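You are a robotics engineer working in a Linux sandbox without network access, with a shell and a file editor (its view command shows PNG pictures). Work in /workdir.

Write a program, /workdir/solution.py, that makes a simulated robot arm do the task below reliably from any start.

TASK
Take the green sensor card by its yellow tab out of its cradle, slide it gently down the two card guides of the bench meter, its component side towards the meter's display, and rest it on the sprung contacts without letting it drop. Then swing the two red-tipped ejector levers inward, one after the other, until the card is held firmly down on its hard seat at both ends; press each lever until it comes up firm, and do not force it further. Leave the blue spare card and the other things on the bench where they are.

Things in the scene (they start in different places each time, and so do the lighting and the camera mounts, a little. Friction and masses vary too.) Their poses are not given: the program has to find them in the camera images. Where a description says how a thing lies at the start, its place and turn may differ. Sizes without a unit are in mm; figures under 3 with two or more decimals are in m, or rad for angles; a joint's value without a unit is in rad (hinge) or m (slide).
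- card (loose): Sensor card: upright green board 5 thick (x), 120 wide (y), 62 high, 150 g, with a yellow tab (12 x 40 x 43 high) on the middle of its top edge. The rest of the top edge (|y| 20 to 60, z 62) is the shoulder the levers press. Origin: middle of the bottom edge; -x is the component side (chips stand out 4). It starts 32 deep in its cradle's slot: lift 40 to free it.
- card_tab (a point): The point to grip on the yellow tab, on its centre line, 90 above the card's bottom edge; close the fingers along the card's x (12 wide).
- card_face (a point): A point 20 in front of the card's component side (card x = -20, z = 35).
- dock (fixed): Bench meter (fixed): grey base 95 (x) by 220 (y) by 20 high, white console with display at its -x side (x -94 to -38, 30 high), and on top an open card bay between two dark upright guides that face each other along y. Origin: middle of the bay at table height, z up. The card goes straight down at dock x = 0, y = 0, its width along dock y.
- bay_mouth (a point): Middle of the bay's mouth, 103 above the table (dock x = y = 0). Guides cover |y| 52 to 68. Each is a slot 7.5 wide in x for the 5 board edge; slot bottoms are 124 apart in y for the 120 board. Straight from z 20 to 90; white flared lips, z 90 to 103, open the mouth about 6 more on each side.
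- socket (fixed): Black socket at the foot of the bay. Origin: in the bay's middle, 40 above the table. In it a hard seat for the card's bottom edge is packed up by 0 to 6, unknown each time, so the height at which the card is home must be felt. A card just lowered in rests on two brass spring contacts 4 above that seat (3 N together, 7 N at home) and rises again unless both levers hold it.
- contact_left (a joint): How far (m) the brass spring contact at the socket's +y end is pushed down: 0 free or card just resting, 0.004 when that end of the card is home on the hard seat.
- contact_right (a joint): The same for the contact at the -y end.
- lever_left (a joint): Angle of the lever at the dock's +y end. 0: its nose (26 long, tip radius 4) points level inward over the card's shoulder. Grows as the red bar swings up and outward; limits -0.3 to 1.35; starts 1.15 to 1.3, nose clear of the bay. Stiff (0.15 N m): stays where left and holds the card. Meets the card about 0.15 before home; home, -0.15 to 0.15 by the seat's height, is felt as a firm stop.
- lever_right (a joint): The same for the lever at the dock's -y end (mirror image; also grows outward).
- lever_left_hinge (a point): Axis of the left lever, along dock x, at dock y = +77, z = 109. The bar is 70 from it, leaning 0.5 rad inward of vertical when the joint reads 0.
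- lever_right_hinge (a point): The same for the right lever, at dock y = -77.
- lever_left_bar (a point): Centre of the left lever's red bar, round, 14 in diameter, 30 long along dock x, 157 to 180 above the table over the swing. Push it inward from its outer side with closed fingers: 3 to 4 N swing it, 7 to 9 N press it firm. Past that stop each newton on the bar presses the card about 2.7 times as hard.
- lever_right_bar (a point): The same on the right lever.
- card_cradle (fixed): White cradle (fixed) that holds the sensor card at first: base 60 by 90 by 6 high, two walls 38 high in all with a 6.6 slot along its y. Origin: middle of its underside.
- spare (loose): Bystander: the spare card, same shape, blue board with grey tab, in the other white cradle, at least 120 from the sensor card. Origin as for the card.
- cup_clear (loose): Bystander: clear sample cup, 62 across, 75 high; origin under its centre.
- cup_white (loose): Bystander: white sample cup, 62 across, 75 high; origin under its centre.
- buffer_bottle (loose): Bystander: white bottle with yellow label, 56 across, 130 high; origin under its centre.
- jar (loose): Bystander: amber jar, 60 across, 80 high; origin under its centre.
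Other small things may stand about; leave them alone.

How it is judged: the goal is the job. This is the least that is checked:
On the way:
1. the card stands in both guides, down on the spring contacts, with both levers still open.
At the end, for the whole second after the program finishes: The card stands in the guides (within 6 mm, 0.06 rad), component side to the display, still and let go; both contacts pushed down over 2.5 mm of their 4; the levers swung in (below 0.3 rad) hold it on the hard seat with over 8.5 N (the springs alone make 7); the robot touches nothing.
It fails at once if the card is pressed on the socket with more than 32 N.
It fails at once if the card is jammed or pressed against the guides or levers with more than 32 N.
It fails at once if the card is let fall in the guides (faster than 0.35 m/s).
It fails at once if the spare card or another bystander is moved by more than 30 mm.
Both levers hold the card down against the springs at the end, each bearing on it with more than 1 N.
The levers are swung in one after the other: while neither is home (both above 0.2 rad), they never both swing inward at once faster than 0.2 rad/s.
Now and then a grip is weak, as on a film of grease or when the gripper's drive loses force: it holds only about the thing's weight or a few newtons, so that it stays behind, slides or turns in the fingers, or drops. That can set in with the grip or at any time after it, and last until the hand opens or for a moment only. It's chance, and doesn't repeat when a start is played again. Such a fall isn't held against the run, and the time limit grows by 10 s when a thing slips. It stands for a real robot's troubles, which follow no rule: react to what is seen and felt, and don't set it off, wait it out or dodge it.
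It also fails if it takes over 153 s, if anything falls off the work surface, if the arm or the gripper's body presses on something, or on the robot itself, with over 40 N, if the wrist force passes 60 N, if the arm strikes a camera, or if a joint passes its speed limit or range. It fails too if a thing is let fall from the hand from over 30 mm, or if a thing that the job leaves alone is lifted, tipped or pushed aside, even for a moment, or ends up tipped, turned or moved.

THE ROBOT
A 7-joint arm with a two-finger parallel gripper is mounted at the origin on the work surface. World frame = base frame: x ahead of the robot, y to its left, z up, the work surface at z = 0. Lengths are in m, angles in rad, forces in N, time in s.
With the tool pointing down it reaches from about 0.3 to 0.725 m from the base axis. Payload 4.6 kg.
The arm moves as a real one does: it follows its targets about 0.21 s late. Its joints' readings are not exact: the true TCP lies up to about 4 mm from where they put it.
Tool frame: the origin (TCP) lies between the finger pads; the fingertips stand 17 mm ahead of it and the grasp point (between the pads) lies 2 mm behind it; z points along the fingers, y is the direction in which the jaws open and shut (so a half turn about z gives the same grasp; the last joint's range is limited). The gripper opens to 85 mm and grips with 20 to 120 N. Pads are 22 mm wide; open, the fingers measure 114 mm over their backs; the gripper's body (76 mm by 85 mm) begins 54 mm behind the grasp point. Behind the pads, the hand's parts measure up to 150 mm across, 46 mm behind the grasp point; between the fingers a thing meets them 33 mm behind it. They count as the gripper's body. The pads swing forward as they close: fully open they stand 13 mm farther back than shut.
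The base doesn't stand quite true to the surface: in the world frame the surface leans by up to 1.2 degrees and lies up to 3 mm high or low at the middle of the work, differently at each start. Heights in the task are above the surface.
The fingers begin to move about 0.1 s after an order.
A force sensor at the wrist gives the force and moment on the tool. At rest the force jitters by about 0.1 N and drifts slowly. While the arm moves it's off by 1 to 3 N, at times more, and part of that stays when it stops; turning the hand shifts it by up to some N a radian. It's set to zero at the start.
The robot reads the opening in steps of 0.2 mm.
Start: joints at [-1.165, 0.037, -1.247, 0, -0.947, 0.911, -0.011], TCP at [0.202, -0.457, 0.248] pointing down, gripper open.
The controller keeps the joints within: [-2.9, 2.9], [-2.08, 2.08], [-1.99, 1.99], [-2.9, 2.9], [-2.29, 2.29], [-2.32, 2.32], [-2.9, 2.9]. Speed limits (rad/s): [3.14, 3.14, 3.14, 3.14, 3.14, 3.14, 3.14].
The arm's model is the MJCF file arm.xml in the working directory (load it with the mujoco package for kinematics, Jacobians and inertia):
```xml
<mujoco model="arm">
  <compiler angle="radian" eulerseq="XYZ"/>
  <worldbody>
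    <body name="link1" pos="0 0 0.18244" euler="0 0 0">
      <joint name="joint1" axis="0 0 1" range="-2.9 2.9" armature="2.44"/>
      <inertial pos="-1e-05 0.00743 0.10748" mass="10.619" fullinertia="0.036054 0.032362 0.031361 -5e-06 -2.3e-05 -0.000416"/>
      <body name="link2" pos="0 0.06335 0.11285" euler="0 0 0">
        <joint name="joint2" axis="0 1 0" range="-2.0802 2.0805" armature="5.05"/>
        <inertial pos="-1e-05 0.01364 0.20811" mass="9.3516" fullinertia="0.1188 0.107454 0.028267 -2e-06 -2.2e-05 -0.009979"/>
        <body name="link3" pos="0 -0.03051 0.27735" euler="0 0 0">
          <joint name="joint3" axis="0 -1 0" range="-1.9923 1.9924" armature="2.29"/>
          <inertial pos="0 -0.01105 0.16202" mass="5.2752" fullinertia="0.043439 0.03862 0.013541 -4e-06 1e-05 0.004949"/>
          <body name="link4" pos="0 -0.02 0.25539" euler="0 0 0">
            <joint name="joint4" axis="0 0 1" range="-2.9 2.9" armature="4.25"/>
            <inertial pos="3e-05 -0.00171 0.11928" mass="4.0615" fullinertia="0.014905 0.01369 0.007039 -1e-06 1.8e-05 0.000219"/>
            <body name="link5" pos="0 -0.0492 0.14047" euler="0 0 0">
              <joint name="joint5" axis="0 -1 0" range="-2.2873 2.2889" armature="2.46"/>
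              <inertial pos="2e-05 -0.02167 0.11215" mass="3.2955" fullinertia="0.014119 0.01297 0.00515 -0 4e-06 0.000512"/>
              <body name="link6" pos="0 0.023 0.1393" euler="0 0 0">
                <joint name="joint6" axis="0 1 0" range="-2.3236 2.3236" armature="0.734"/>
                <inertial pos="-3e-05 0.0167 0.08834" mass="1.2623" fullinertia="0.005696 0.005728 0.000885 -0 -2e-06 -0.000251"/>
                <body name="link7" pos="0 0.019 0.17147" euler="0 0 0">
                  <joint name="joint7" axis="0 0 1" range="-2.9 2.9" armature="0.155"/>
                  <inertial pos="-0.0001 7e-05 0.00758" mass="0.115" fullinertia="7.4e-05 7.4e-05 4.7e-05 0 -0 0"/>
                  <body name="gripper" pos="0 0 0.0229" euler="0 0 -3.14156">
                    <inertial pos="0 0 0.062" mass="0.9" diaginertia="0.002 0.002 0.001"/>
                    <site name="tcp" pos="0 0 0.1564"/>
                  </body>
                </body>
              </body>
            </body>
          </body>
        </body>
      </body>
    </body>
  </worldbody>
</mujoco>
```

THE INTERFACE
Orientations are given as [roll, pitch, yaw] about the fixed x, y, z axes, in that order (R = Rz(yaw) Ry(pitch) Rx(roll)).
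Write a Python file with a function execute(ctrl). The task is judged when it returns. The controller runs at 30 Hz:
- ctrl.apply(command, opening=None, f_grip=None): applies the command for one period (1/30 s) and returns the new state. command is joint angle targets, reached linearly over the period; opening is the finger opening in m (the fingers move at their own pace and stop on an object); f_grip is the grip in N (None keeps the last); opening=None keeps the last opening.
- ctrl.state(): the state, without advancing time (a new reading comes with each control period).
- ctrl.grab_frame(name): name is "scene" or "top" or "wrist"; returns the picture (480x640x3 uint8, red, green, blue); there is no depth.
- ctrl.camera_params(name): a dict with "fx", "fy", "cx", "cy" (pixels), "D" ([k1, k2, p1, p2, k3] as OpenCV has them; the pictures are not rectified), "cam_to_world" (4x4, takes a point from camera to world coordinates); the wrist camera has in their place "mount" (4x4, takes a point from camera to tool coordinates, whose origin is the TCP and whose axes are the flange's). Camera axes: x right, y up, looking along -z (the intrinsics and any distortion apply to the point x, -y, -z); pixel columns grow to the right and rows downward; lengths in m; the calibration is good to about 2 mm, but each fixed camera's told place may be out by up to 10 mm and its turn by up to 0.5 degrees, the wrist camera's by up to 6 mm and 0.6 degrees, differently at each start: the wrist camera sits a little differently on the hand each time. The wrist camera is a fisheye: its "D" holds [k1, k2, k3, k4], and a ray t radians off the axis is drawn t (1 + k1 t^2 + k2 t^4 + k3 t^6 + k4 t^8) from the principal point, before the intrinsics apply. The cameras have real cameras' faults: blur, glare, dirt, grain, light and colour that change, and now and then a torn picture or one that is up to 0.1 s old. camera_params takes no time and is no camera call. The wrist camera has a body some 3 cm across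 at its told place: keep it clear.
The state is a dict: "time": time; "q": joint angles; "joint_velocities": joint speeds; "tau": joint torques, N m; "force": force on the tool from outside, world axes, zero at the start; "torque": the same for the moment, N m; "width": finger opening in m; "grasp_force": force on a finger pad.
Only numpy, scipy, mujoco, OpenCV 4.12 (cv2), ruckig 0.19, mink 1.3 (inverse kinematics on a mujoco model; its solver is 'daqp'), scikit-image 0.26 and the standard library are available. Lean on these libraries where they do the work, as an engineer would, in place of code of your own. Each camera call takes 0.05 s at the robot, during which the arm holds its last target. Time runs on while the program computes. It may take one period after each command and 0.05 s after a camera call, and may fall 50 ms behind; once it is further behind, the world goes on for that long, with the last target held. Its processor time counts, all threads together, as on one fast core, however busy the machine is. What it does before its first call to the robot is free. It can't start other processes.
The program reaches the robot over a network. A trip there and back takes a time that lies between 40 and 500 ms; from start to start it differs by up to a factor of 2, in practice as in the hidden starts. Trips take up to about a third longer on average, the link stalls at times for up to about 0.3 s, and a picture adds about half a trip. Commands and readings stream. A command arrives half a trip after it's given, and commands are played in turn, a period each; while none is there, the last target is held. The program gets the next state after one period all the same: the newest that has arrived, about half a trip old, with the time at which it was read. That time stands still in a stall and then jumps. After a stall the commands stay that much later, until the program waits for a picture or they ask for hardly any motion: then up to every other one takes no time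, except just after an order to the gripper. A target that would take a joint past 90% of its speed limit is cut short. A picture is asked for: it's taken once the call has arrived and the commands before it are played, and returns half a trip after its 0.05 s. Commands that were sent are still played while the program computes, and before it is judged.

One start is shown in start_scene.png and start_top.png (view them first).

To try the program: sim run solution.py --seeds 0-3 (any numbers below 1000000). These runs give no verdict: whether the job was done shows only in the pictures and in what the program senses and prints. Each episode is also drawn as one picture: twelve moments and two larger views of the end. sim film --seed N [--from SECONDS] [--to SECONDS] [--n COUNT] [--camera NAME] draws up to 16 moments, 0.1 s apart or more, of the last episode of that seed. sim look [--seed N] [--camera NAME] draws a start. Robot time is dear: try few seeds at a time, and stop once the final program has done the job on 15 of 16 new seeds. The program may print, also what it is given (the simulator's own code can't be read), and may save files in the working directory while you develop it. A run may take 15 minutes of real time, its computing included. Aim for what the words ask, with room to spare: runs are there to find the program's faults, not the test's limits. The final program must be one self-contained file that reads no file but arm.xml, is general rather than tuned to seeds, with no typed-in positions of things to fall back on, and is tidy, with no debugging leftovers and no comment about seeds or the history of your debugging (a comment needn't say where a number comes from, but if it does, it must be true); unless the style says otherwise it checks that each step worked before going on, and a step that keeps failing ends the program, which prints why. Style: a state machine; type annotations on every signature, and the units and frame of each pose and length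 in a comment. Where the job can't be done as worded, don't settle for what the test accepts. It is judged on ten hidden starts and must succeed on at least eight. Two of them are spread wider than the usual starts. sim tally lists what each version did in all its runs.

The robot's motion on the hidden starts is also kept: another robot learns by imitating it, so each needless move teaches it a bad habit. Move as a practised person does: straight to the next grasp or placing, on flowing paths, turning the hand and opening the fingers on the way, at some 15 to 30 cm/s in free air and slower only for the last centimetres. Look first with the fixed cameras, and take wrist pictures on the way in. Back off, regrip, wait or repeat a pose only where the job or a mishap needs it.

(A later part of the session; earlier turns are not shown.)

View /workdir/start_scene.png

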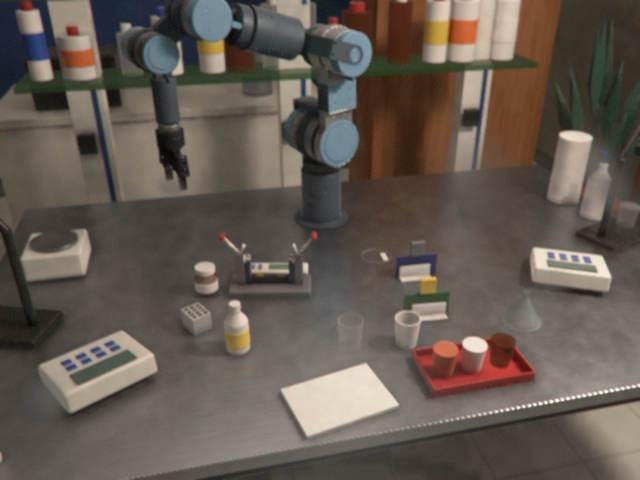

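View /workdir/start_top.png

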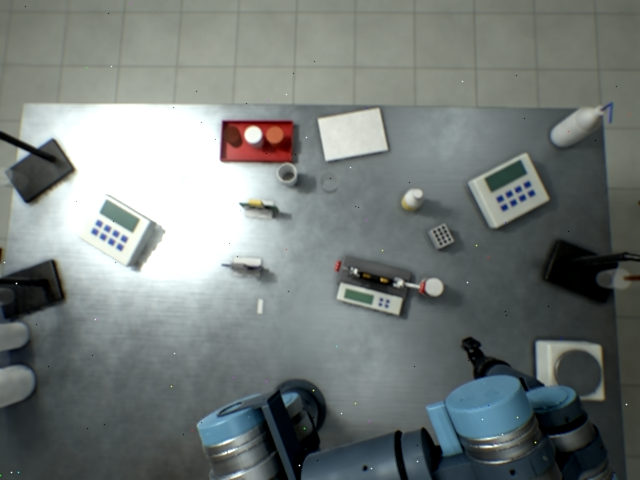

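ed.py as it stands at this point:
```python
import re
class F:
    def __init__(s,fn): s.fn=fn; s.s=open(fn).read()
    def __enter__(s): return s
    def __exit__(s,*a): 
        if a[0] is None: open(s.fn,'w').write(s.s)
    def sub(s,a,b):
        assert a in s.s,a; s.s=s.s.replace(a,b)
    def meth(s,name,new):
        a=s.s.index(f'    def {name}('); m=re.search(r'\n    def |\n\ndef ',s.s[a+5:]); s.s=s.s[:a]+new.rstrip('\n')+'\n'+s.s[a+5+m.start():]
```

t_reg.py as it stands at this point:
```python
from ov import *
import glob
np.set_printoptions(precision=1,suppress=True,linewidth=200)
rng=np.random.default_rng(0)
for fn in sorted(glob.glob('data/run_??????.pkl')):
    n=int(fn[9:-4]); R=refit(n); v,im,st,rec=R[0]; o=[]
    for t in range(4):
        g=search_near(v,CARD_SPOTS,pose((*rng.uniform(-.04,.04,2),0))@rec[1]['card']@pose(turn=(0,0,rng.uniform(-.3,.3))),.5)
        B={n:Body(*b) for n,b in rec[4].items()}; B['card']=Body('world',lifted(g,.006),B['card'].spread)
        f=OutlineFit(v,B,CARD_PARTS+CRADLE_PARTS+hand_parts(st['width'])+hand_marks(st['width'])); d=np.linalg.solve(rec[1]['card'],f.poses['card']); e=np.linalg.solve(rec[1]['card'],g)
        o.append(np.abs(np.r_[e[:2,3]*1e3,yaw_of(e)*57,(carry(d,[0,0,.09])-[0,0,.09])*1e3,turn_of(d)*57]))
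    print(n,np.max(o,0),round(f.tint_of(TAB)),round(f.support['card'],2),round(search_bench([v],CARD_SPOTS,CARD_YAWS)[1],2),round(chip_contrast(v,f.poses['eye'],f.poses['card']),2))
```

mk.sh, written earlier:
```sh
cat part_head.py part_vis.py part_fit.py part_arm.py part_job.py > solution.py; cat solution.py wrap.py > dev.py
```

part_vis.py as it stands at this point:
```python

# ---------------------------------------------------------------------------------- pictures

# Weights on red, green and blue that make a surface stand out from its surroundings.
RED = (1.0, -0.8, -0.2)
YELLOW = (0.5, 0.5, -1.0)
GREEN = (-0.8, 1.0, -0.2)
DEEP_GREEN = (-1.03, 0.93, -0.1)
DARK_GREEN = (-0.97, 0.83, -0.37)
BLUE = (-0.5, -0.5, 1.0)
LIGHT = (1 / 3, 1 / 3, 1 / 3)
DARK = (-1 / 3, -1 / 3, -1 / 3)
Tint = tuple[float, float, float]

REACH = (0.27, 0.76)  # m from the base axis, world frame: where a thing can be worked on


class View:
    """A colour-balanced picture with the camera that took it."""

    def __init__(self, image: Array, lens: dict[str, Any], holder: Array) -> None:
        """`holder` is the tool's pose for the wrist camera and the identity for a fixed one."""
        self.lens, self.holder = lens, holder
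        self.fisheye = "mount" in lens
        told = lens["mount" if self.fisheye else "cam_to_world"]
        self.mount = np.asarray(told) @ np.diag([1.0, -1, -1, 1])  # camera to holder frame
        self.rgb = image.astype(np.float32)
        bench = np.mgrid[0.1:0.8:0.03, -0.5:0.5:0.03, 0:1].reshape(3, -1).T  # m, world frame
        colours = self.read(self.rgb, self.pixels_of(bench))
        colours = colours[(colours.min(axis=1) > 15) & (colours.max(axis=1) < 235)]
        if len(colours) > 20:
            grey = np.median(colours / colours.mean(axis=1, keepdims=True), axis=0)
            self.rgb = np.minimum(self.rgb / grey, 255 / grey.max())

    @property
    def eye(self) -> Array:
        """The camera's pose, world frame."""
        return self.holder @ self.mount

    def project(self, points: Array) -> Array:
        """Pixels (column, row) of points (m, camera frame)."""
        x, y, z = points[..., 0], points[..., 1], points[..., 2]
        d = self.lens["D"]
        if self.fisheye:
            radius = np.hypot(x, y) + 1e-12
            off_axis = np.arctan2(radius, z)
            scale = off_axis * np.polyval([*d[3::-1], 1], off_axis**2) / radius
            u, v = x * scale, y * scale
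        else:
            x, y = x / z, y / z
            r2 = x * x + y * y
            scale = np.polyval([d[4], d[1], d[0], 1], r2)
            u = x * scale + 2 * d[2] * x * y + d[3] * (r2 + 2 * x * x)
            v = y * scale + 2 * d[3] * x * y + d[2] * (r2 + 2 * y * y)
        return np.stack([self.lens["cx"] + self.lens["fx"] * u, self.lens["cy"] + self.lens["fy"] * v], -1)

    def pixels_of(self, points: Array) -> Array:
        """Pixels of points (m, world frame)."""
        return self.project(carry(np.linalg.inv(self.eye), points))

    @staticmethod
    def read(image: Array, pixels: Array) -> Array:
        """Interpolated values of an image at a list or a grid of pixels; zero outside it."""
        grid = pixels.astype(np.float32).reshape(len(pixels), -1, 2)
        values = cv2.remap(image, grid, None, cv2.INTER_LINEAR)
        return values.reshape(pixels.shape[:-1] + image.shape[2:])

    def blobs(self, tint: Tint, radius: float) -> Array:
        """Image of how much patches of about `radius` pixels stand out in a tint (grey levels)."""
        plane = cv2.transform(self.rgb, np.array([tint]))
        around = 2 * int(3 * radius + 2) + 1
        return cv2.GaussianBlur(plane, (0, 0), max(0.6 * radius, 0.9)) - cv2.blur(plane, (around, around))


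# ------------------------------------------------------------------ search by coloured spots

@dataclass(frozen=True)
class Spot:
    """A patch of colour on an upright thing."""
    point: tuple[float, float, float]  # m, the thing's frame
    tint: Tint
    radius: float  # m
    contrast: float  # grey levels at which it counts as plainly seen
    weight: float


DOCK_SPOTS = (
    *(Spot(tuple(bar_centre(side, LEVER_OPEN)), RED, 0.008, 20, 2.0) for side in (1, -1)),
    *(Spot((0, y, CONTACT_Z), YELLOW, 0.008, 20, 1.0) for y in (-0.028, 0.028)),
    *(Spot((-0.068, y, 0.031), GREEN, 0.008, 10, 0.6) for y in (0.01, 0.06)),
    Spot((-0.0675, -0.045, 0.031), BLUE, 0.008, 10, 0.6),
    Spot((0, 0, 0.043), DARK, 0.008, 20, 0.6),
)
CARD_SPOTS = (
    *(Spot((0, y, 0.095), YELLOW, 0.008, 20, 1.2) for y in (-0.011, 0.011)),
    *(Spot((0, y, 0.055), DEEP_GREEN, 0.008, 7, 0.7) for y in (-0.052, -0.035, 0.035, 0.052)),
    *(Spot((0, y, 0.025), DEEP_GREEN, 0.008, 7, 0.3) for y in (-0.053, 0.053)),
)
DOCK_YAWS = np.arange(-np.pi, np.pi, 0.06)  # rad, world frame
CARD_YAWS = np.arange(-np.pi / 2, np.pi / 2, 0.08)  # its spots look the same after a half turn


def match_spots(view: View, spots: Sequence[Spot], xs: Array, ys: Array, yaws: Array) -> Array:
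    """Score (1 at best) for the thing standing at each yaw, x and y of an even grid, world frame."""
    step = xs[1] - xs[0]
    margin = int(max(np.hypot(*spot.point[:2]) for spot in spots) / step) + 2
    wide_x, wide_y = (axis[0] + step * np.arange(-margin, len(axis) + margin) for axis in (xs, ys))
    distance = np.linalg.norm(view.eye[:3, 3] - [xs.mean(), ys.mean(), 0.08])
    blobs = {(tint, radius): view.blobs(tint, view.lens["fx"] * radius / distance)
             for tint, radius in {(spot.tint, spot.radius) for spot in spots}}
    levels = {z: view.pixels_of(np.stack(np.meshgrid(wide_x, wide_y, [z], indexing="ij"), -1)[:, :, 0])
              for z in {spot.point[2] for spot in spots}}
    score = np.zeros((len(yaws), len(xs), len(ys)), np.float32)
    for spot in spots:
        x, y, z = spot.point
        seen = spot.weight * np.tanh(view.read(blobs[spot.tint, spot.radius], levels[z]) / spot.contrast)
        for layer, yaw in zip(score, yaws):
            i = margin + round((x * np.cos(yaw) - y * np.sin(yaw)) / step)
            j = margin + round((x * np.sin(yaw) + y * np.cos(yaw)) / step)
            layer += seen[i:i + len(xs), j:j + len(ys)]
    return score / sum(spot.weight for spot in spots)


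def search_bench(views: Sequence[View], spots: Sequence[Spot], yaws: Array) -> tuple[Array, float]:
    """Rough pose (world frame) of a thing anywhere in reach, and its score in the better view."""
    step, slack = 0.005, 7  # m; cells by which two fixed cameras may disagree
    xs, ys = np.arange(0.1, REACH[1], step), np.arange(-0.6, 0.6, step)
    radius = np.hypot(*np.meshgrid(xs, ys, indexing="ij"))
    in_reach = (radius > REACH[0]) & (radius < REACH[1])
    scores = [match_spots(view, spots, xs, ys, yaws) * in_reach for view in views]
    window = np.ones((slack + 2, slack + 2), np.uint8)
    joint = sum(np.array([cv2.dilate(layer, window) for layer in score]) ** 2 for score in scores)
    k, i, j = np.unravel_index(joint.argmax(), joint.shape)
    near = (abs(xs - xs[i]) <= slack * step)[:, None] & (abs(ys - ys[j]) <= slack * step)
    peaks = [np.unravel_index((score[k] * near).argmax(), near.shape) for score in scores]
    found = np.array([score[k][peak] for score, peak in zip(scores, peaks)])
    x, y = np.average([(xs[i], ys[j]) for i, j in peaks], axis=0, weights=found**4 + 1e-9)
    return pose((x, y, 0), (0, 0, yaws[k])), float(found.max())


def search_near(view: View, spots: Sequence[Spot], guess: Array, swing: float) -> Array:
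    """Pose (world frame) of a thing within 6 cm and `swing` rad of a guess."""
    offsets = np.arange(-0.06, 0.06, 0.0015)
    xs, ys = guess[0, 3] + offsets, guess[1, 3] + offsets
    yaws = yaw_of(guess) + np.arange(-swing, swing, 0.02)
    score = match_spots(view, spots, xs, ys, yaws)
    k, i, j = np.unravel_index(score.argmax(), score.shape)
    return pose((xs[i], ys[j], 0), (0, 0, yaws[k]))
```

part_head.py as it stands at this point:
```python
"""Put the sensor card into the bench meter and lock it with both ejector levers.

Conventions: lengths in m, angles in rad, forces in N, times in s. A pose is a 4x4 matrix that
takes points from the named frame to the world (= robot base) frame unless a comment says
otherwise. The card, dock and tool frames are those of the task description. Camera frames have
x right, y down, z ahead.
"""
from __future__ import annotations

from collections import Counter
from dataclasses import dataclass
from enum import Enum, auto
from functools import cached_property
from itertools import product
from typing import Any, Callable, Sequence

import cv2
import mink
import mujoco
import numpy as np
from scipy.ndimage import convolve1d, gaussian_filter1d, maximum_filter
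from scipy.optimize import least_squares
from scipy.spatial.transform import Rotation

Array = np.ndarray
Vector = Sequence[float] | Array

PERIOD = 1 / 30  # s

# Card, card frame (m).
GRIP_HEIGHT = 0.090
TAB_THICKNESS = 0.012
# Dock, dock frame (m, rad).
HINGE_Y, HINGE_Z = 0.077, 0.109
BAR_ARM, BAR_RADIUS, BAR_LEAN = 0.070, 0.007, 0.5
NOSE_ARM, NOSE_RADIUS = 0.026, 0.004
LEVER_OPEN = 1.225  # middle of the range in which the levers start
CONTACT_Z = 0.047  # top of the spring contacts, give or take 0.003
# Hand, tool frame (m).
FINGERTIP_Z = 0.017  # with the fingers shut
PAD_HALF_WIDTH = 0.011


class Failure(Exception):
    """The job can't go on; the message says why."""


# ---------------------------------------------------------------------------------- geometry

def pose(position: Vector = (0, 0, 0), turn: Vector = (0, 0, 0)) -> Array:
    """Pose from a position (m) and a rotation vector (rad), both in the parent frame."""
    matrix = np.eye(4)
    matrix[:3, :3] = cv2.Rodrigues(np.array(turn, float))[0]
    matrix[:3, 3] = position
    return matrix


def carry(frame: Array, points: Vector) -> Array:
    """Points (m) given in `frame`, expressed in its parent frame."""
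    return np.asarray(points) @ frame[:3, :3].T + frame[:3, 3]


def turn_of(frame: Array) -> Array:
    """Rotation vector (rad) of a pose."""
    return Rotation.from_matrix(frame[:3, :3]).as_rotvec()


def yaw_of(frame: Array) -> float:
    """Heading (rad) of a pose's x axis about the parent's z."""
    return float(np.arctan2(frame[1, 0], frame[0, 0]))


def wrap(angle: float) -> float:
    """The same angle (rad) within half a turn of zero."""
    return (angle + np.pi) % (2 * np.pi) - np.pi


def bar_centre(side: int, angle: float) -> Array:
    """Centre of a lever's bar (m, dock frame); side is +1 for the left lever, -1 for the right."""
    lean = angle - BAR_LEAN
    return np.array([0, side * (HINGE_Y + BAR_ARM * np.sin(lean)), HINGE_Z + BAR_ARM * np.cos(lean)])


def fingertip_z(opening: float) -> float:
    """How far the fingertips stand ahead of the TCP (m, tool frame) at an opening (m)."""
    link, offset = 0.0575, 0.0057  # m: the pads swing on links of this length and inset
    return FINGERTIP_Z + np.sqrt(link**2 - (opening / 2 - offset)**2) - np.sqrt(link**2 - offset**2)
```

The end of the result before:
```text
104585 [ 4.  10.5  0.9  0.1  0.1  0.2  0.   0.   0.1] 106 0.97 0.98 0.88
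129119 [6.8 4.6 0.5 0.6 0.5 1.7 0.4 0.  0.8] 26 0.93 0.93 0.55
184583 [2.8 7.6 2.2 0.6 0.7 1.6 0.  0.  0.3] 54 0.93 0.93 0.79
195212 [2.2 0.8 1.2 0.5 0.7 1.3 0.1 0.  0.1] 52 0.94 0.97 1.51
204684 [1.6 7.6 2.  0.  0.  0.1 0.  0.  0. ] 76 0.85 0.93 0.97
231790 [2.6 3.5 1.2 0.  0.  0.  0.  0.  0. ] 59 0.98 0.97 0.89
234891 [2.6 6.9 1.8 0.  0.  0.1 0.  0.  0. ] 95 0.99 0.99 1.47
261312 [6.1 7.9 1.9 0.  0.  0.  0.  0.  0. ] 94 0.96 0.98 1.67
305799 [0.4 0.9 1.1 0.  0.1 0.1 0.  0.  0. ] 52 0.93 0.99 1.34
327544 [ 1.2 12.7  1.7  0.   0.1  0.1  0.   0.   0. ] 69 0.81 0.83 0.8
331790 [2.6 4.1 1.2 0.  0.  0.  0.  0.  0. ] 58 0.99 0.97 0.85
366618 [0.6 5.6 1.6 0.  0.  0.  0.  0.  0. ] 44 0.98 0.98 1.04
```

```bash
cd /workdir; python - <<'E'
from ed import F
with F('part_vis.py') as f:
    f.sub('''    score = match_spots(view, spots, xs, ys, yaws)
    k, i, j = np.unravel_index(score.argmax(), score.shape)
    return pose((xs[i]''','''    # Close up the spots are vivid; a higher bar keeps the score's peak sharp.
    score = match_spots(view, [replace(spot, contrast=3 * spot.contrast) for spot in spots], xs, ys, yaws)
    k, i, j = np.unravel_index(score.argmax(), score.shape)
    return pose((xs[i]''')
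with F('part_head.py') as f: f.sub('import dataclass','import dataclass, replace')
E
sh mk.sh; cat >> t_reg.py <<'E'
    if len(R)>1 and R[1][3] and 'dock' in R[1][3][1]:
        v,im,st,rec=R[1]; o=[]
        for t in range(3):
            g=search_near(v,DOCK_SPOTS,pose((*rng.uniform(-.04,.04,2),0))@rec[1]['dock']@pose(turn=(0,0,rng.uniform(-.15,.15))),.25)
            B={n:Body(*b) for n,b in rec[4].items()}; B['dock']=Body('world',g,B['dock'].spread)
            f=OutlineFit(v,B,EDGE_ON_CARD_PARTS+DOCK_PARTS+hand_parts(st['width'])); d=np.linalg.solve(rec[1]['dock'],f.poses['dock']); e=np.linalg.solve(rec[1]['dock'],g)
            o.append(np.abs(np.r_[e[:2,3]*1e3,yaw_of(e)*57,(carry(d,[0,0,.09])-[0,0,.09])*1e3,turn_of(d)*57]))
        print('   dock',np.max(o,0),round(f.support['dock'],2))
E
python t_reg.py
```

```text
104585 [4.2 9.  0.9 0.1 0.1 0.2 0.  0.  0.1] 106 0.97 0.98 0.88
129119 [6.5 4.1 0.7 0.6 0.5 1.7 0.4 0.  0.8] 26 0.93 0.93 0.55
184583 [3.2 8.4 1.9 0.6 0.7 1.6 0.  0.  0.3] 54 0.93 0.93 0.79
195212 [1.9 1.7 0.4 0.5 0.6 1.3 0.1 0.  0.1] 52 0.95 0.97 1.52
204684 [1.2 2.6 2.  0.  0.  0.1 0.  0.  0. ] 76 0.85 0.93 0.97
   dock [3.6 7.7 1.9 0.  0.  0.  0.  0.  0. ] 1.0
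231790 [2.2 4.4 0.3 0.  0.  0.  0.  0.  0. ] 59 0.98 0.97 0.89
   dock [2.6 1.1 2.2 0.  0.  0.1 0.  0.  0. ] 1.0
234891 [3.  5.6 0.6 0.  0.  0.  0.  0.  0. ] 95 0.99 0.99 1.47
   dock [1.6 1.1 3.7 0.  0.  0.  0.  0.  0. ] 1.0
261312 [6.1 8.2 2.3 0.  0.  0.  0.  0.  0. ] 94 0.96 0.98 1.67
   dock [8.5 1.7 4.1 0.  0.  0.1 0.  0.  0. ] 1.0
305799 [0.8 1.6 0.7 0.  0.1 0.1 0.  0.  0. ] 51 0.93 0.99 1.33
   dock [1.2 4.9 3.9 0.1 0.  0.6 0.  0.2 0.1] 1.0
327544 [ 0.9 10.8  1.4  0.   0.1  0.2  0.   0.   0. ] 69 0.81 0.83 0.8
   dock [1.1 3.8 2.5 0.  0.  0.  0.  0.  0. ] 1.0
331790 [2.  3.7 1.1 0.  0.  0.  0.  0.  0. ] 58 0.99 0.97 0.85
   dock [2.3 1.  2.2 0.  0.1 0.2 0.  0.  0. ] 1.0
366618 [0.6 4.2 1.6 0.  0.  0.  0.  0.  0. ] 44 0.98 0.98 1.04
   dock [1.7 1.5 4.5 0.1 0.1 0.  0.  0.  0.1] 0.99
```

```bash
cd /workdir && sh mk.sh && wc -l solution.py && cat part_head.py part_vis.py part_fit.py
```

```bash
cd /workdir && cat part_arm.py; cat wrap.py; cat ed.py; sim tally
```

```bash
cd /workdir && cat part_job.py
```

```text
1048 solution.py
"""Put the sensor card into the bench meter and lock it with both ejector levers.

Conventions: lengths in m, angles in rad, forces in N, times in s. A pose is a 4x4 matrix that
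takes points from the named frame to the world (= robot base) frame unless a comment says
otherwise. The card, dock and tool frames are those of the task description. Camera frames have
x right, y down, z ahead.
"""
from __future__ import annotations

from collections import Counter
from dataclasses import dataclass, replace
from enum import Enum, auto
from functools import cached_property
from itertools import product
from typing import Any, Callable, Sequence

import cv2
import mink
import mujoco
import numpy as np
from scipy.ndimage import convolve1d, gaussian_filter1d, maximum_filter
from scipy.optimize import least_squares
from scipy.spatial.transform import Rotation

Array = np.ndarray
Vector = Sequence[float] | Array

PERIOD = 1 / 30  # s

# Card, card frame (m).
GRIP_HEIGHT = 0.090
TAB_THICKNESS = 0.012
# Dock, dock frame (m, rad).
HINGE_Y, HINGE_Z = 0.077, 0.109
BAR_ARM, BAR_RADIUS, BAR_LEAN = 0.070, 0.007, 0.5
NOSE_ARM, NOSE_RADIUS = 0.026, 0.004
LEVER_OPEN = 1.225  # middle of the range in which the levers start
CONTACT_Z = 0.047  # top of the spring contacts, give or take 0.003
# Hand, tool frame (m).
FINGERTIP_Z = 0.017  # with the fingers shut
PAD_HALF_WIDTH = 0.011


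class Failure(Exception):
    """The job can't go on; the message says why."""


# ---------------------------------------------------------------------------------- geometry

def pose(position: Vector = (0, 0, 0), turn: Vector = (0, 0, 0)) -> Array:
    """Pose from a position (m) and a rotation vector (rad), both in the parent frame."""
    matrix = np.eye(4)
    matrix[:3, :3] = cv2.Rodrigues(np.array(turn, float))[0]
    matrix[:3, 3] = position
    return matrix


def carry(frame: Array, points: Vector) -> Array:
    """Points (m) given in `frame`, expressed in its parent frame."""
    return np.asarray(points) @ frame[:3, :3].T + frame[:3, 3]


def turn_of(frame: Array) -> Array:
    """Rotation vector (rad) of a pose."""
    return Rotation.from_matrix(frame[:3, :3]).as_rotvec()


def yaw_of(frame: Array) -> float:
    """Heading (rad) of a pose's x axis about the parent's z."""
    return float(np.arctan2(frame[1, 0], frame[0, 0]))


def wrap(angle: float) -> float:
    """The same angle (rad) within half a turn of zero."""
    return (angle + np.pi) % (2 * np.pi) - np.pi


def bar_centre(side: int, angle: float) -> Array:
    """Centre of a lever's bar (m, dock frame); side is +1 for the left lever, -1 for the right."""
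    lean = angle - BAR_LEAN
    return np.array([0, side * (HINGE_Y + BAR_ARM * np.sin(lean)), HINGE_Z + BAR_ARM * np.cos(lean)])


def fingertip_z(opening: float) -> float:
    """How far the fingertips stand ahead of the TCP (m, tool frame) at an opening (m)."""
    link, offset = 0.0575, 0.0057  # m: the pads swing on links of this length and inset
    return FINGERTIP_Z + np.sqrt(link**2 - (opening / 2 - offset)**2) - np.sqrt(link**2 - offset**2)


# ---------------------------------------------------------------------------------- pictures

# Weights on red, green and blue that make a surface stand out from its surroundings.
RED = (1.0, -0.8, -0.2)
YELLOW = (0.5, 0.5, -1.0)
GREEN = (-0.8, 1.0, -0.2)
DEEP_GREEN = (-1.03, 0.93, -0.1)
DARK_GREEN = (-0.97, 0.83, -0.37)
BLUE = (-0.5, -0.5, 1.0)
LIGHT = (1 / 3, 1 / 3, 1 / 3)
DARK = (-1 / 3, -1 / 3, -1 / 3)
Tint = tuple[float, float, float]

REACH = (0.27, 0.76)  # m from the base axis, world frame: where a thing can be worked on


class View:
    """A colour-balanced picture with the camera that took it."""

    def __init__(self, image: Array, lens: dict[str, Any], holder: Array) -> None:
        """`holder` is the tool's pose for the wrist camera and the identity for a fixed one."""
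        self.lens, self.holder = lens, holder
        self.fisheye = "mount" in lens
        told = lens["mount" if self.fisheye else "cam_to_world"]
        self.mount = np.asarray(told) @ np.diag([1.0, -1, -1, 1])  # camera to holder frame
        self.rgb = image.astype(np.float32)
        bench = np.mgrid[0.1:0.8:0.03, -0.5:0.5:0.03, 0:1].reshape(3, -1).T  # m, world frame
        colours = self.read(self.rgb, self.pixels_of(bench))
        colours = colours[(colours.min(axis=1) > 15) & (colours.max(axis=1) < 235)]
        if len(colours) > 20:
            grey = np.median(colours / colours.mean(axis=1, keepdims=True), axis=0)
            self.rgb = np.minimum(self.rgb / grey, 255 / grey.max())

    @property
    def eye(self) -> Array:
        """The camera's pose, world frame."""
        return self.holder @ self.mount

    def project(self, points: Array) -> Array:
        """Pixels (column, row) of points (m, camera frame)."""
        x, y, z = points[..., 0], points[..., 1], points[..., 2]
        d = self.lens["D"]
        if self.fisheye:
            radius = np.hypot(x, y) + 1e-12
            off_axis = np.arctan2(radius, z)
            scale = off_axis * np.polyval([*d[3::-1], 1], off_axis**2) / radius
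            u, v = x * scale, y * scale
        else:
            x, y = x / z, y / z
            r2 = x * x + y * y
            scale = np.polyval([d[4], d[1], d[0], 1], r2)
            u = x * scale + 2 * d[2] * x * y + d[3] * (r2 + 2 * x * x)
            v = y * scale + 2 * d[3] * x * y + d[2] * (r2 + 2 * y * y)
        return np.stack([self.lens["cx"] + self.lens["fx"] * u, self.lens["cy"] + self.lens["fy"] * v], -1)

    def pixels_of(self, points: Array) -> Array:
        """Pixels of points (m, world frame)."""
        return self.project(carry(np.linalg.inv(self.eye), points))

    @staticmethod
    def read(image: Array, pixels: Array) -> Array:
        """Interpolated values of an image at a list or a grid of pixels; zero outside it."""
        grid = pixels.astype(np.float32).reshape(len(pixels), -1, 2)
        values = cv2.remap(image, grid, None, cv2.INTER_LINEAR)
        return values.reshape(pixels.shape[:-1] + image.shape[2:])

    def blobs(self, tint: Tint, radius: float) -> Array:
        """Image of how much patches of about `radius` pixels stand out in a tint (grey levels)."""
        plane = cv2.transform(self.rgb, np.array([tint]))
        around = 2 * int(3 * radius + 2) + 1
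        return cv2.GaussianBlur(plane, (0, 0), max(0.6 * radius, 0.9)) - cv2.blur(plane, (around, around))


# ------------------------------------------------------------------ search by coloured spots

@dataclass(frozen=True)
class Spot:
    """A patch of colour on an upright thing."""
    point: tuple[float, float, float]  # m, the thing's frame
    tint: Tint
    radius: float  # m
    contrast: float  # grey levels at which it counts as plainly seen
    weight: float


DOCK_SPOTS = (
    *(Spot(tuple(bar_centre(side, LEVER_OPEN)), RED, 0.008, 20, 2.0) for side in (1, -1)),
    *(Spot((0, y, CONTACT_Z), YELLOW, 0.008, 20, 1.0) for y in (-0.028, 0.028)),
    *(Spot((-0.068, y, 0.031), GREEN, 0.008, 10, 0.6) for y in (0.01, 0.06)),
    Spot((-0.0675, -0.045, 0.031), BLUE, 0.008, 10, 0.6),
    Spot((0, 0, 0.043), DARK, 0.008, 20, 0.6),
)
CARD_SPOTS = (
    *(Spot((0, y, 0.095), YELLOW, 0.008, 20, 1.2) for y in (-0.011, 0.011)),
    *(Spot((0, y, 0.055), DEEP_GREEN, 0.008, 7, 0.7) for y in (-0.052, -0.035, 0.035, 0.052)),
    *(Spot((0, y, 0.025), DEEP_GREEN, 0.008, 7, 0.3) for y in (-0.053, 0.053)),
)
DOCK_YAWS = np.arange(-np.pi, np.pi, 0.06)  # rad, world frame
CARD_YAWS = np.arange(-np.pi / 2, np.pi / 2, 0.08)  # its spots look the same after a half turn


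def match_spots(view: View, spots: Sequence[Spot], xs: Array, ys: Array, yaws: Array) -> Array:
    """Score (1 at best) for the thing standing at each yaw, x and y of an even grid, world frame."""
    step = xs[1] - xs[0]
    margin = int(max(np.hypot(*spot.point[:2]) for spot in spots) / step) + 2
    wide_x, wide_y = (axis[0] + step * np.arange(-margin, len(axis) + margin) for axis in (xs, ys))
    distance = np.linalg.norm(view.eye[:3, 3] - [xs.mean(), ys.mean(), 0.08])
    blobs = {(tint, radius): view.blobs(tint, view.lens["fx"] * radius / distance)
             for tint, radius in {(spot.tint, spot.radius) for spot in spots}}
    levels = {z: view.pixels_of(np.stack(np.meshgrid(wide_x, wide_y, [z], indexing="ij"), -1)[:, :, 0])
              for z in {spot.point[2] for spot in spots}}
    score = np.zeros((len(yaws), len(xs), len(ys)), np.float32)
    for spot in spots:
        x, y, z = spot.point
        seen = spot.weight * np.tanh(view.read(blobs[spot.tint, spot.radius], levels[z]) / spot.contrast)
        for layer, yaw in zip(score, yaws):
            i = margin + round((x * np.cos(yaw) - y * np.sin(yaw)) / step)
            j = margin + round((x * np.sin(yaw) + y * np.cos(yaw)) / step)
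            layer += seen[i:i + len(xs), j:j + len(ys)]
    return score / sum(spot.weight for spot in spots)


def search_bench(views: Sequence[View], spots: Sequence[Spot], yaws: Array) -> tuple[Array, float]:
    """Rough pose (world frame) of a thing anywhere in reach, and its score in the better view."""
    step, slack = 0.005, 7  # m; cells by which two fixed cameras may disagree
    xs, ys = np.arange(0.1, REACH[1], step), np.arange(-0.6, 0.6, step)
    radius = np.hypot(*np.meshgrid(xs, ys, indexing="ij"))
    in_reach = (radius > REACH[0]) & (radius < REACH[1])
    scores = [match_spots(view, spots, xs, ys, yaws) * in_reach for view in views]
    window = np.ones((slack + 2, slack + 2), np.uint8)
    joint = sum(np.array([cv2.dilate(layer, window) for layer in score]) ** 2 for score in scores)
    k, i, j = np.unravel_index(joint.argmax(), joint.shape)
    near = (abs(xs - xs[i]) <= slack * step)[:, None] & (abs(ys - ys[j]) <= slack * step)
    peaks = [np.unravel_index((score[k] * near).argmax(), near.shape) for score in scores]
    found = np.array([score[k][peak] for score, peak in zip(scores, peaks)])
    x, y = np.average([(xs[i], ys[j]) for i, j in peaks], axis=0, weights=found**4 + 1e-9)
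    return pose((x, y, 0), (0, 0, yaws[k])), float(found.max())


def search_near(view: View, spots: Sequence[Spot], guess: Array, swing: float) -> Array:
    """Pose (world frame) of a thing within 6 cm and `swing` rad of a guess."""
    offsets = np.arange(-0.06, 0.06, 0.0015)
    xs, ys = guess[0, 3] + offsets, guess[1, 3] + offsets
    yaws = yaw_of(guess) + np.arange(-swing, swing, 0.02)
    # Close up the spots are vivid; a higher bar keeps the score's peak sharp.
    score = match_spots(view, [replace(spot, contrast=3 * spot.contrast) for spot in spots], xs, ys, yaws)
    k, i, j = np.unravel_index(score.argmax(), score.shape)
    return pose((xs[i], ys[j], 0), (0, 0, yaws[k]))


# ------------------------------------------------------------------ fine fit to outlines

@dataclass(frozen=True)
class Part:
    """A box, or a cylinder along its x, fixed to a body. With no tint it only hides other parts."""
    body: str
    centre: Vector  # m, the body's frame
    half: Vector  # m, half sizes
    tint: Tint | None
    round: bool = False
    tilt: float = 0.0  # rad about the body's y
    bevel: float = 0.0  # m taken off a box's edges

    @cached_property
    def frame(self) -> Array:
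        """The part's pose, the body's frame."""
        return pose(self.centre, (0, self.tilt, 0))

    @cached_property
    def corners(self) -> Array:
        """Points (m, the body's frame) whose convex hull is the part."""
        angles = np.linspace(0, 2 * np.pi, 24, endpoint=False)
        section = zip(np.cos(angles), np.sin(angles)) if self.round else product((-1, 1), repeat=2)
        signs = np.array([(x, y, z) for y, z in section for x in (-1, 1)])
        sizes = self.half - self.bevel * (1 - np.eye(3)) if self.bevel else [self.half]
        return carry(self.frame, np.vstack([signs * size for size in sizes]))

    def hides(self, eye: Array, points: Array) -> Array:
        """Whether the part hides each point (m, camera frame) from a camera at pose `eye`, the body's frame."""
        local = np.linalg.solve(self.frame, eye)
        rays = points @ local[:3, :3].T + 1e-12
        half = np.asarray(self.half) + 0.0005
        low, high = (-half - local[:3, 3]) / rays, (half - local[:3, 3]) / rays
        enter, leave = np.minimum(low, high).max(axis=1), np.maximum(low, high).min(axis=1)
        return (enter < leave) & (enter > 0) & (enter < 0.985)


@dataclass(frozen=True)
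class Body:
    """A frame whose pose in its parent ("world", "tool" or an earlier body) is roughly known."""
    parent: str
    guess: Array  # pose, the parent's frame
    spread: Array  # 6 x n: one-sigma shifts (m) and turns (rad) in the body's own frame


@dataclass
class Outline:
    """The visible outline of one body, as points with the picture's edges found next to them."""
    points: Array  # m, the body's frame
    tints: Array
    pixels: Array  # where the points are, or where their edges were found
    normals: Array  # outward unit vectors in the picture
    found: Array  # whether each point has an edge


def spread_of(*sigmas: float) -> Array:
    """Spread of six independent errors: three shifts (m), three turns (rad); zero means known."""
    return np.diag(sigmas)[:, np.array(sigmas) > 0]


TAB = Part("card", (0, 0, 0.0835), (0.0058, 0.0198, 0.0213), YELLOW, bevel=0.001)
CARD_PARTS = (TAB, Part("card", (0, 0, 0.031), (0.0025, 0.060, 0.031), DARK_GREEN))
# Seen edge on, the board's faces shine grey and only its shoulder is dependably green.
EDGE_ON_CARD_PARTS = (
    TAB,
    Part("card", (0, 0, 0.0618), (0.0025, 0.060, 0), GREEN),
    Part("card", (-0.001, 0, 0.030), (0.004, 0.060, 0.030), None),
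)
CRADLE_PARTS = (
    Part("card", (0, 0, -0.003), (0.030, 0.045, 0.003), None),
    Part("card", (0, 0, 0.016), (0.010, 0.045, 0.016), None),
)
BARS = {lever: Part(lever, (0, -BAR_ARM * np.sin(BAR_LEAN), BAR_ARM * np.cos(BAR_LEAN)),
                    (0.015, BAR_RADIUS, BAR_RADIUS), RED, round=True) for lever in ("left", "right")}
DOCK_PARTS = (
    Part("dock", (-0.068, 0.035, 0.031), (0.015, 0.045, 0), DARK),  # display
    *(Part("dock", (x, y, 0.031), (0.005, 0.005, 0), DARK)  # buttons
      for x in (-0.060, -0.075) for y in (-0.035, -0.055)),
    *(Part("dock", (side * 0.0081, y, 0.0959), (0.0015, 0.006, 0.0072), LIGHT, tilt=side * 0.43)  # lips
      for side in (1, -1) for y in (-0.058, 0.058)),
    *(Part("dock", (0, y, 0.110), (0.014, 0.013, 0.012), None) for y in (-0.074, 0.074)),  # hinges
    *(Part("dock", (0, y, 0.054), (0.013, 0.018, 0.034), None) for y in (-0.070, 0.070)),  # guides
    Part("dock", (-0.010, 0, 0.054), (0.002, 0.052, 0.034), None),  # back wall of the bay
    *(Part("contacts", (0, y, 0), (0.005, 0.010, 0), YELLOW) for y in (-0.028, 0.028)),
    *(Part(lever, (0, -NOSE_ARM, 0), (0.008, NOSE_RADIUS, NOSE_RADIUS), None) for lever in ("left", "right")),
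    *BARS.values(),
)


def hand_parts(opening: float) -> tuple[Part, ...]:
    """Boxes around the fingers at an opening (m) and around the palm, tool frame."""
    tip, gap = fingertip_z(opening), opening / 2
    return (
        *(Part("tool", (0, side * (gap + 0.005), tip - 0.019), (PAD_HALF_WIDTH - 0.001, 0.003, 0.017), None)
          for side in (1, -1)),
        *(Part("tool", (0, side * (gap + 0.032), tip - 0.063), (0.0195, 0.030, 0.030), None) for side in (1, -1)),
        Part("tool", (0, 0, -0.104), (0.007, 0.045, 0.050), None),
    )


def hand_marks(opening: float) -> tuple[Part, ...]:
    """The black pads at an opening (m) and the palm's rim, tool frame: they show where the camera sits."""
    tip, gap = fingertip_z(opening), opening / 2
    return (
        *(Part("tool", (0, side * (gap + 0.0005), tip - 0.01925), (PAD_HALF_WIDTH, 0.0005, 0.01825), DARK)
          for side in (1, -1)),
        *(Part("palm", (0.007, side * 0.010, -0.054), (0.001, 0.003, 0), DARK) for side in (1, -1)),
    )


def dock_bodies(dock: Body, lever_angle: float) -> dict[str, Body]:
    """The dock with its moving parts, both levers being near an angle (rad)."""
    swing = spread_of(0, 0, 0, 0.06, 0, 0)
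    hinge = pose((0, HINGE_Y, HINGE_Z), (-lever_angle, 0, 0))
    return {
        "dock": dock,
        "contacts": Body("dock", pose((0, 0, CONTACT_Z)), spread_of(0, 0, 0.002, 0, 0, 0)),
        "left": Body("dock", hinge, swing),
        "right": Body("dock", pose(turn=(0, 0, np.pi)) @ hinge, swing),
    }


class OutlineFit:
    """Moves bodies, the camera ("eye") among them, until their outlines lie on a picture's edges."""

    NOISE = 1.0  # pixels for one edge point: generous, as neighbours err together
    SPACING = 1.5  # pixels between edge points
    REACHES = (3.0, 3.0, 2.0, 1.5)  # pixels within which edges are sought, round by round

    def __init__(self, view: View, bodies: dict[str, Body], parts: Sequence[Part], slide: int = 12) -> None:
        """Each body's outline may be `slide` pixels from where its guess puts it."""
        self.view, self.bodies, self.parts = view, bodies, parts
        sizes = [body.spread.shape[1] for body in bodies.values()]
        self.slots = {name: slice(end - size, end) for name, size, end in zip(bodies, sizes, np.cumsum(sizes))}
        self.errors = np.zeros(sum(sizes))  # how far the bodies are from their guesses, in sigmas
        for turn, reach in enumerate(self.REACHES):
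            self.outlines = self.trace(self.frames(self.errors))
            for outline in self.outlines.values():
                if turn == 0:
                    self.slide(outline, slide)
                self.snap(outline, reach)
            found = np.concatenate([outline.found for outline in self.outlines.values()])
            weights = found * 1.0
            for _ in range(3):
                solution = least_squares(lambda errors: np.r_[weights * self.misfit(errors) / self.NOISE, errors],
                                         self.errors, method="lm", x_scale=1.0, ftol=1e-2)
                self.errors = solution.x
                weights = found / (1 + (self.misfit(self.errors) / (0.6 * reach)) ** 2)
        self.covariance = np.linalg.inv(solution.jac.T @ solution.jac)
        self.poses = self.frames(self.errors)  # world frame
        on_edge = found & (abs(self.misfit(self.errors)) < 0.8)
        owners = np.repeat(list(self.outlines), [len(outline.found) for outline in self.outlines.values()])
        self.support = dict.fromkeys(self.poses, 0.0)  # share of each outline that lies on edges
        self.support.update({name: float(on_edge[owners == name].mean()) for name in self.outlines})

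    def frames(self, errors: Array) -> dict[str, Array]:
        """Pose (world frame) of every body."""
        frames = {"world": np.eye(4), "tool": self.view.holder}
        for name, body in self.bodies.items():
            shift = body.spread @ errors[self.slots[name]]
            frames[name] = frames[body.parent] @ body.guess @ pose(shift[:3], shift[3:])
        return frames

    def refined(self, name: str) -> Body:
        """What is known of a body after this picture."""
        body, slot = self.bodies[name], self.slots[name]
        guess = np.linalg.solve(self.poses[body.parent], self.poses[name])
        return Body(body.parent, guess, body.spread @ np.linalg.cholesky(self.covariance[slot, slot]))

    def tint_of(self, part: Part) -> float:
        """How strongly (grey levels) the picture shows a part's tint around its fitted centre."""
        points = carry(np.linalg.solve(self.poses["eye"], self.poses[part.body]), (part.corners + part.centre) / 2)
        return float(np.median(self.view.read(self.view.rgb, self.view.project(points)) @ part.tint))

    def misfit(self, errors: Array) -> Array:
        """Distance (pixels) of every outline point from its edge."""
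        frames = self.frames(errors)
        to_eye = np.linalg.inv(frames["eye"])
        outlines = self.outlines.values()
        seen = np.vstack([carry(to_eye @ frames[name], outline.points) for name, outline in self.outlines.items()])
        gaps = self.view.project(seen) - np.vstack([outline.pixels for outline in outlines])
        return np.einsum("ij,ij->i", gaps, np.vstack([outline.normals for outline in outlines]))

    def trace(self, frames: dict[str, Array]) -> dict[str, Outline]:
        """The outlines that the camera should see with the bodies at these poses (world frame)."""
        eyes = {name: np.linalg.solve(frame, frames["eye"]) for name, frame in frames.items()}
        pieces: dict[str, list[tuple[Array, ...]]] = {}
        for part in (part for part in self.parts if part.tint is not None):
            to_eye = np.linalg.inv(eyes[part.body])
            seen = carry(to_eye, part.corners)
            flat = (seen[:, :2] / np.maximum(seen[:, 2:], 1e-3)).astype(np.float32)
            order = cv2.convexHull(flat, returnPoints=False).ravel()
            ring = part.corners[np.r_[order, order[0]]]
            steps = np.diff(self.view.project(carry(to_eye, ring)), axis=0)
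            run = np.r_[0, np.cumsum(np.linalg.norm(steps, axis=1))]
            stations = np.arange(self.SPACING / 2, run[-1], self.SPACING)
            points, ahead = (np.stack([np.interp(stations + lead, run, axis) for axis in ring.T], -1)
                             for lead in (0, 0.05))
            seen = carry(to_eye, points)
            pixels = self.view.project(seen)
            along = self.view.project(carry(to_eye, ahead)) - pixels
            normals = along[:, ::-1] * (1, -1) / (np.linalg.norm(along, axis=1, keepdims=True) + 1e-12)
            visible = (seen[:, 2] > 0.01) & np.all((pixels > 8) & (pixels < (632, 472)), axis=1)
            for other in self.parts:
                if other is not part:
                    visible &= ~other.hides(eyes[other.body], seen)
            if visible.any():
                columns = points, np.tile(part.tint, (len(points), 1)), pixels, normals, visible
                pieces.setdefault(part.body, []).append(tuple(column[visible] for column in columns))
        return {name: Outline(*map(np.concatenate, zip(*rows))) for name, rows in pieces.items()}

    def tint_at(self, outline: Outline, offsets: Array) -> Array:
        """Each point's own tint in the picture at offsets (points x n x 2 pixels) from it."""
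        return np.einsum("pnc,pc->pn", self.view.read(self.view.rgb, outline.pixels[:, None] + offsets), outline.tints)

    def slide(self, outline: Outline, reach: int) -> None:
        """Shift an outline as a whole to where it is most sharply bounded, within `reach` pixels."""
        shifts = np.mgrid[-reach:reach + 1, -reach:reach + 1].reshape(2, -1).T
        inside, outside = (self.tint_at(outline, shifts + side * outline.normals[:, None]) for side in (-1, 1))
        sharpness = np.tanh((inside - outside) / 25).mean(axis=0)
        outline.pixels = outline.pixels + shifts[np.argmax(sharpness - 0.002 * np.hypot(*shifts.T))]

    def snap(self, outline: Outline, reach: float) -> None:
        """Move each point along its normal to the steepest fall of its tint within `reach` pixels."""
        step = 0.25  # pixels
        offsets = np.arange(-reach - 2, reach + 2.01, step)
        across = offsets[:, None] * outline.normals[:, None]
        sideways = 0.7 * outline.normals[:, None, ::-1] * (1, -1)
        profile = sum(self.tint_at(outline, across + k * sideways) for k in (-1, 0, 1)) / 3
        fall = -gaussian_filter1d(profile, 0.6 / step, axis=1, order=1) / step  # grey levels a pixel
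        peaks = fall * (fall == maximum_filter(fall, (1, 3))) * (abs(offsets) <= reach)
        best = np.argmax(peaks * np.exp(-0.5 * (offsets / reach) ** 2), axis=1).clip(1, len(offsets) - 2)
        rows = np.arange(len(best))
        before, top, after = (fall[rows, best + k] for k in (-1, 0, 1))
        shift = offsets[best] + 0.5 * step * (after - before) / np.maximum(2 * top - before - after, 1e-6)
        outline.found = peaks[rows, best] > 2.5
        outline.pixels = outline.pixels + np.where(outline.found, shift, 0)[:, None] * outline.normals


def chip_contrast(view: View, eye: Array, card: Array) -> float:
    """How patchy the card face that the camera sees is at the chips' height; poses in the world frame."""
    to_eye = np.linalg.solve(eye, card)
    face = 0.0025 * np.sign(np.linalg.inv(to_eye)[0, 3])  # m, card x
    points = np.stack(np.meshgrid(face, np.linspace(-0.046, 0.046, 47), (0.040, 0.042)), -1)[:, 0]
    brightness = (view.read(view.rgb, view.project(carry(to_eye, points))) @ LIGHT).mean(axis=1)
    dark, middle, bright = np.percentile(brightness, (5, 50, 95))
    return float((bright - dark) / (middle + 5))


def search_grip(view: View, eye: Array, held: Array) -> Array:
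    """The card's pose in the hand, where it may have slid and turned from `held`; all in the tool frame.

    The camera sees the card edge on, so what tells is where the shoulder and the tab begin and end.
    """
    side, slide, turn = np.mgrid[-0.004:0.0041:0.001, -0.036:0.006:0.001, -0.4:0.4:0.01].reshape(3, 9, -1)
    score = -0.12 * np.sqrt((side / 0.001) ** 2 + (slide / 0.008) ** 2 + (turn / 0.04) ** 2)
    to_eye = np.linalg.solve(eye, held)
    near = np.sign(np.linalg.inv(to_eye)[1, 3])  # the end of the card that is nearer the camera

    def rise(tint: Tint, y: float, z: float) -> Array:
        """Growth of a tint down the picture (grey levels a pixel) at a point of the card (m, card frame)."""
        plane = cv2.GaussianBlur(cv2.transform(view.rgb, np.array([tint])), (0, 0), 1.2)
        y, z = near * y, z - GRIP_HEIGHT
        points = np.stack([0 * turn, y * np.cos(turn) - z * np.sin(turn) + side,
                           y * np.sin(turn) + z * np.cos(turn) + slide + GRIP_HEIGHT], -1)
        return view.read(np.gradient(plane, axis=0), view.project(carry(to_eye, points)))

    score += np.tanh(rise(GREEN, 0.060, 0.062) / 5) + 0.4 * np.tanh(rise(GREEN, 0.060, 0) / 4)
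    score += np.tanh(rise(YELLOW, 0.0198, 0.062) / 10) - np.tanh(rise(YELLOW, -0.0195, 0.1045) / 10)
    score += 0.6 * np.tanh(abs(rise(YELLOW, 0.0195, 0.1045)) / 6)
    best = np.unravel_index(score.argmax(), score.shape)
    pivot = np.array([0, 0, GRIP_HEIGHT])
    return held @ pose(pivot + (0, side[best], slide[best]), (turn[best], 0, 0)) @ pose(-pivot)
```

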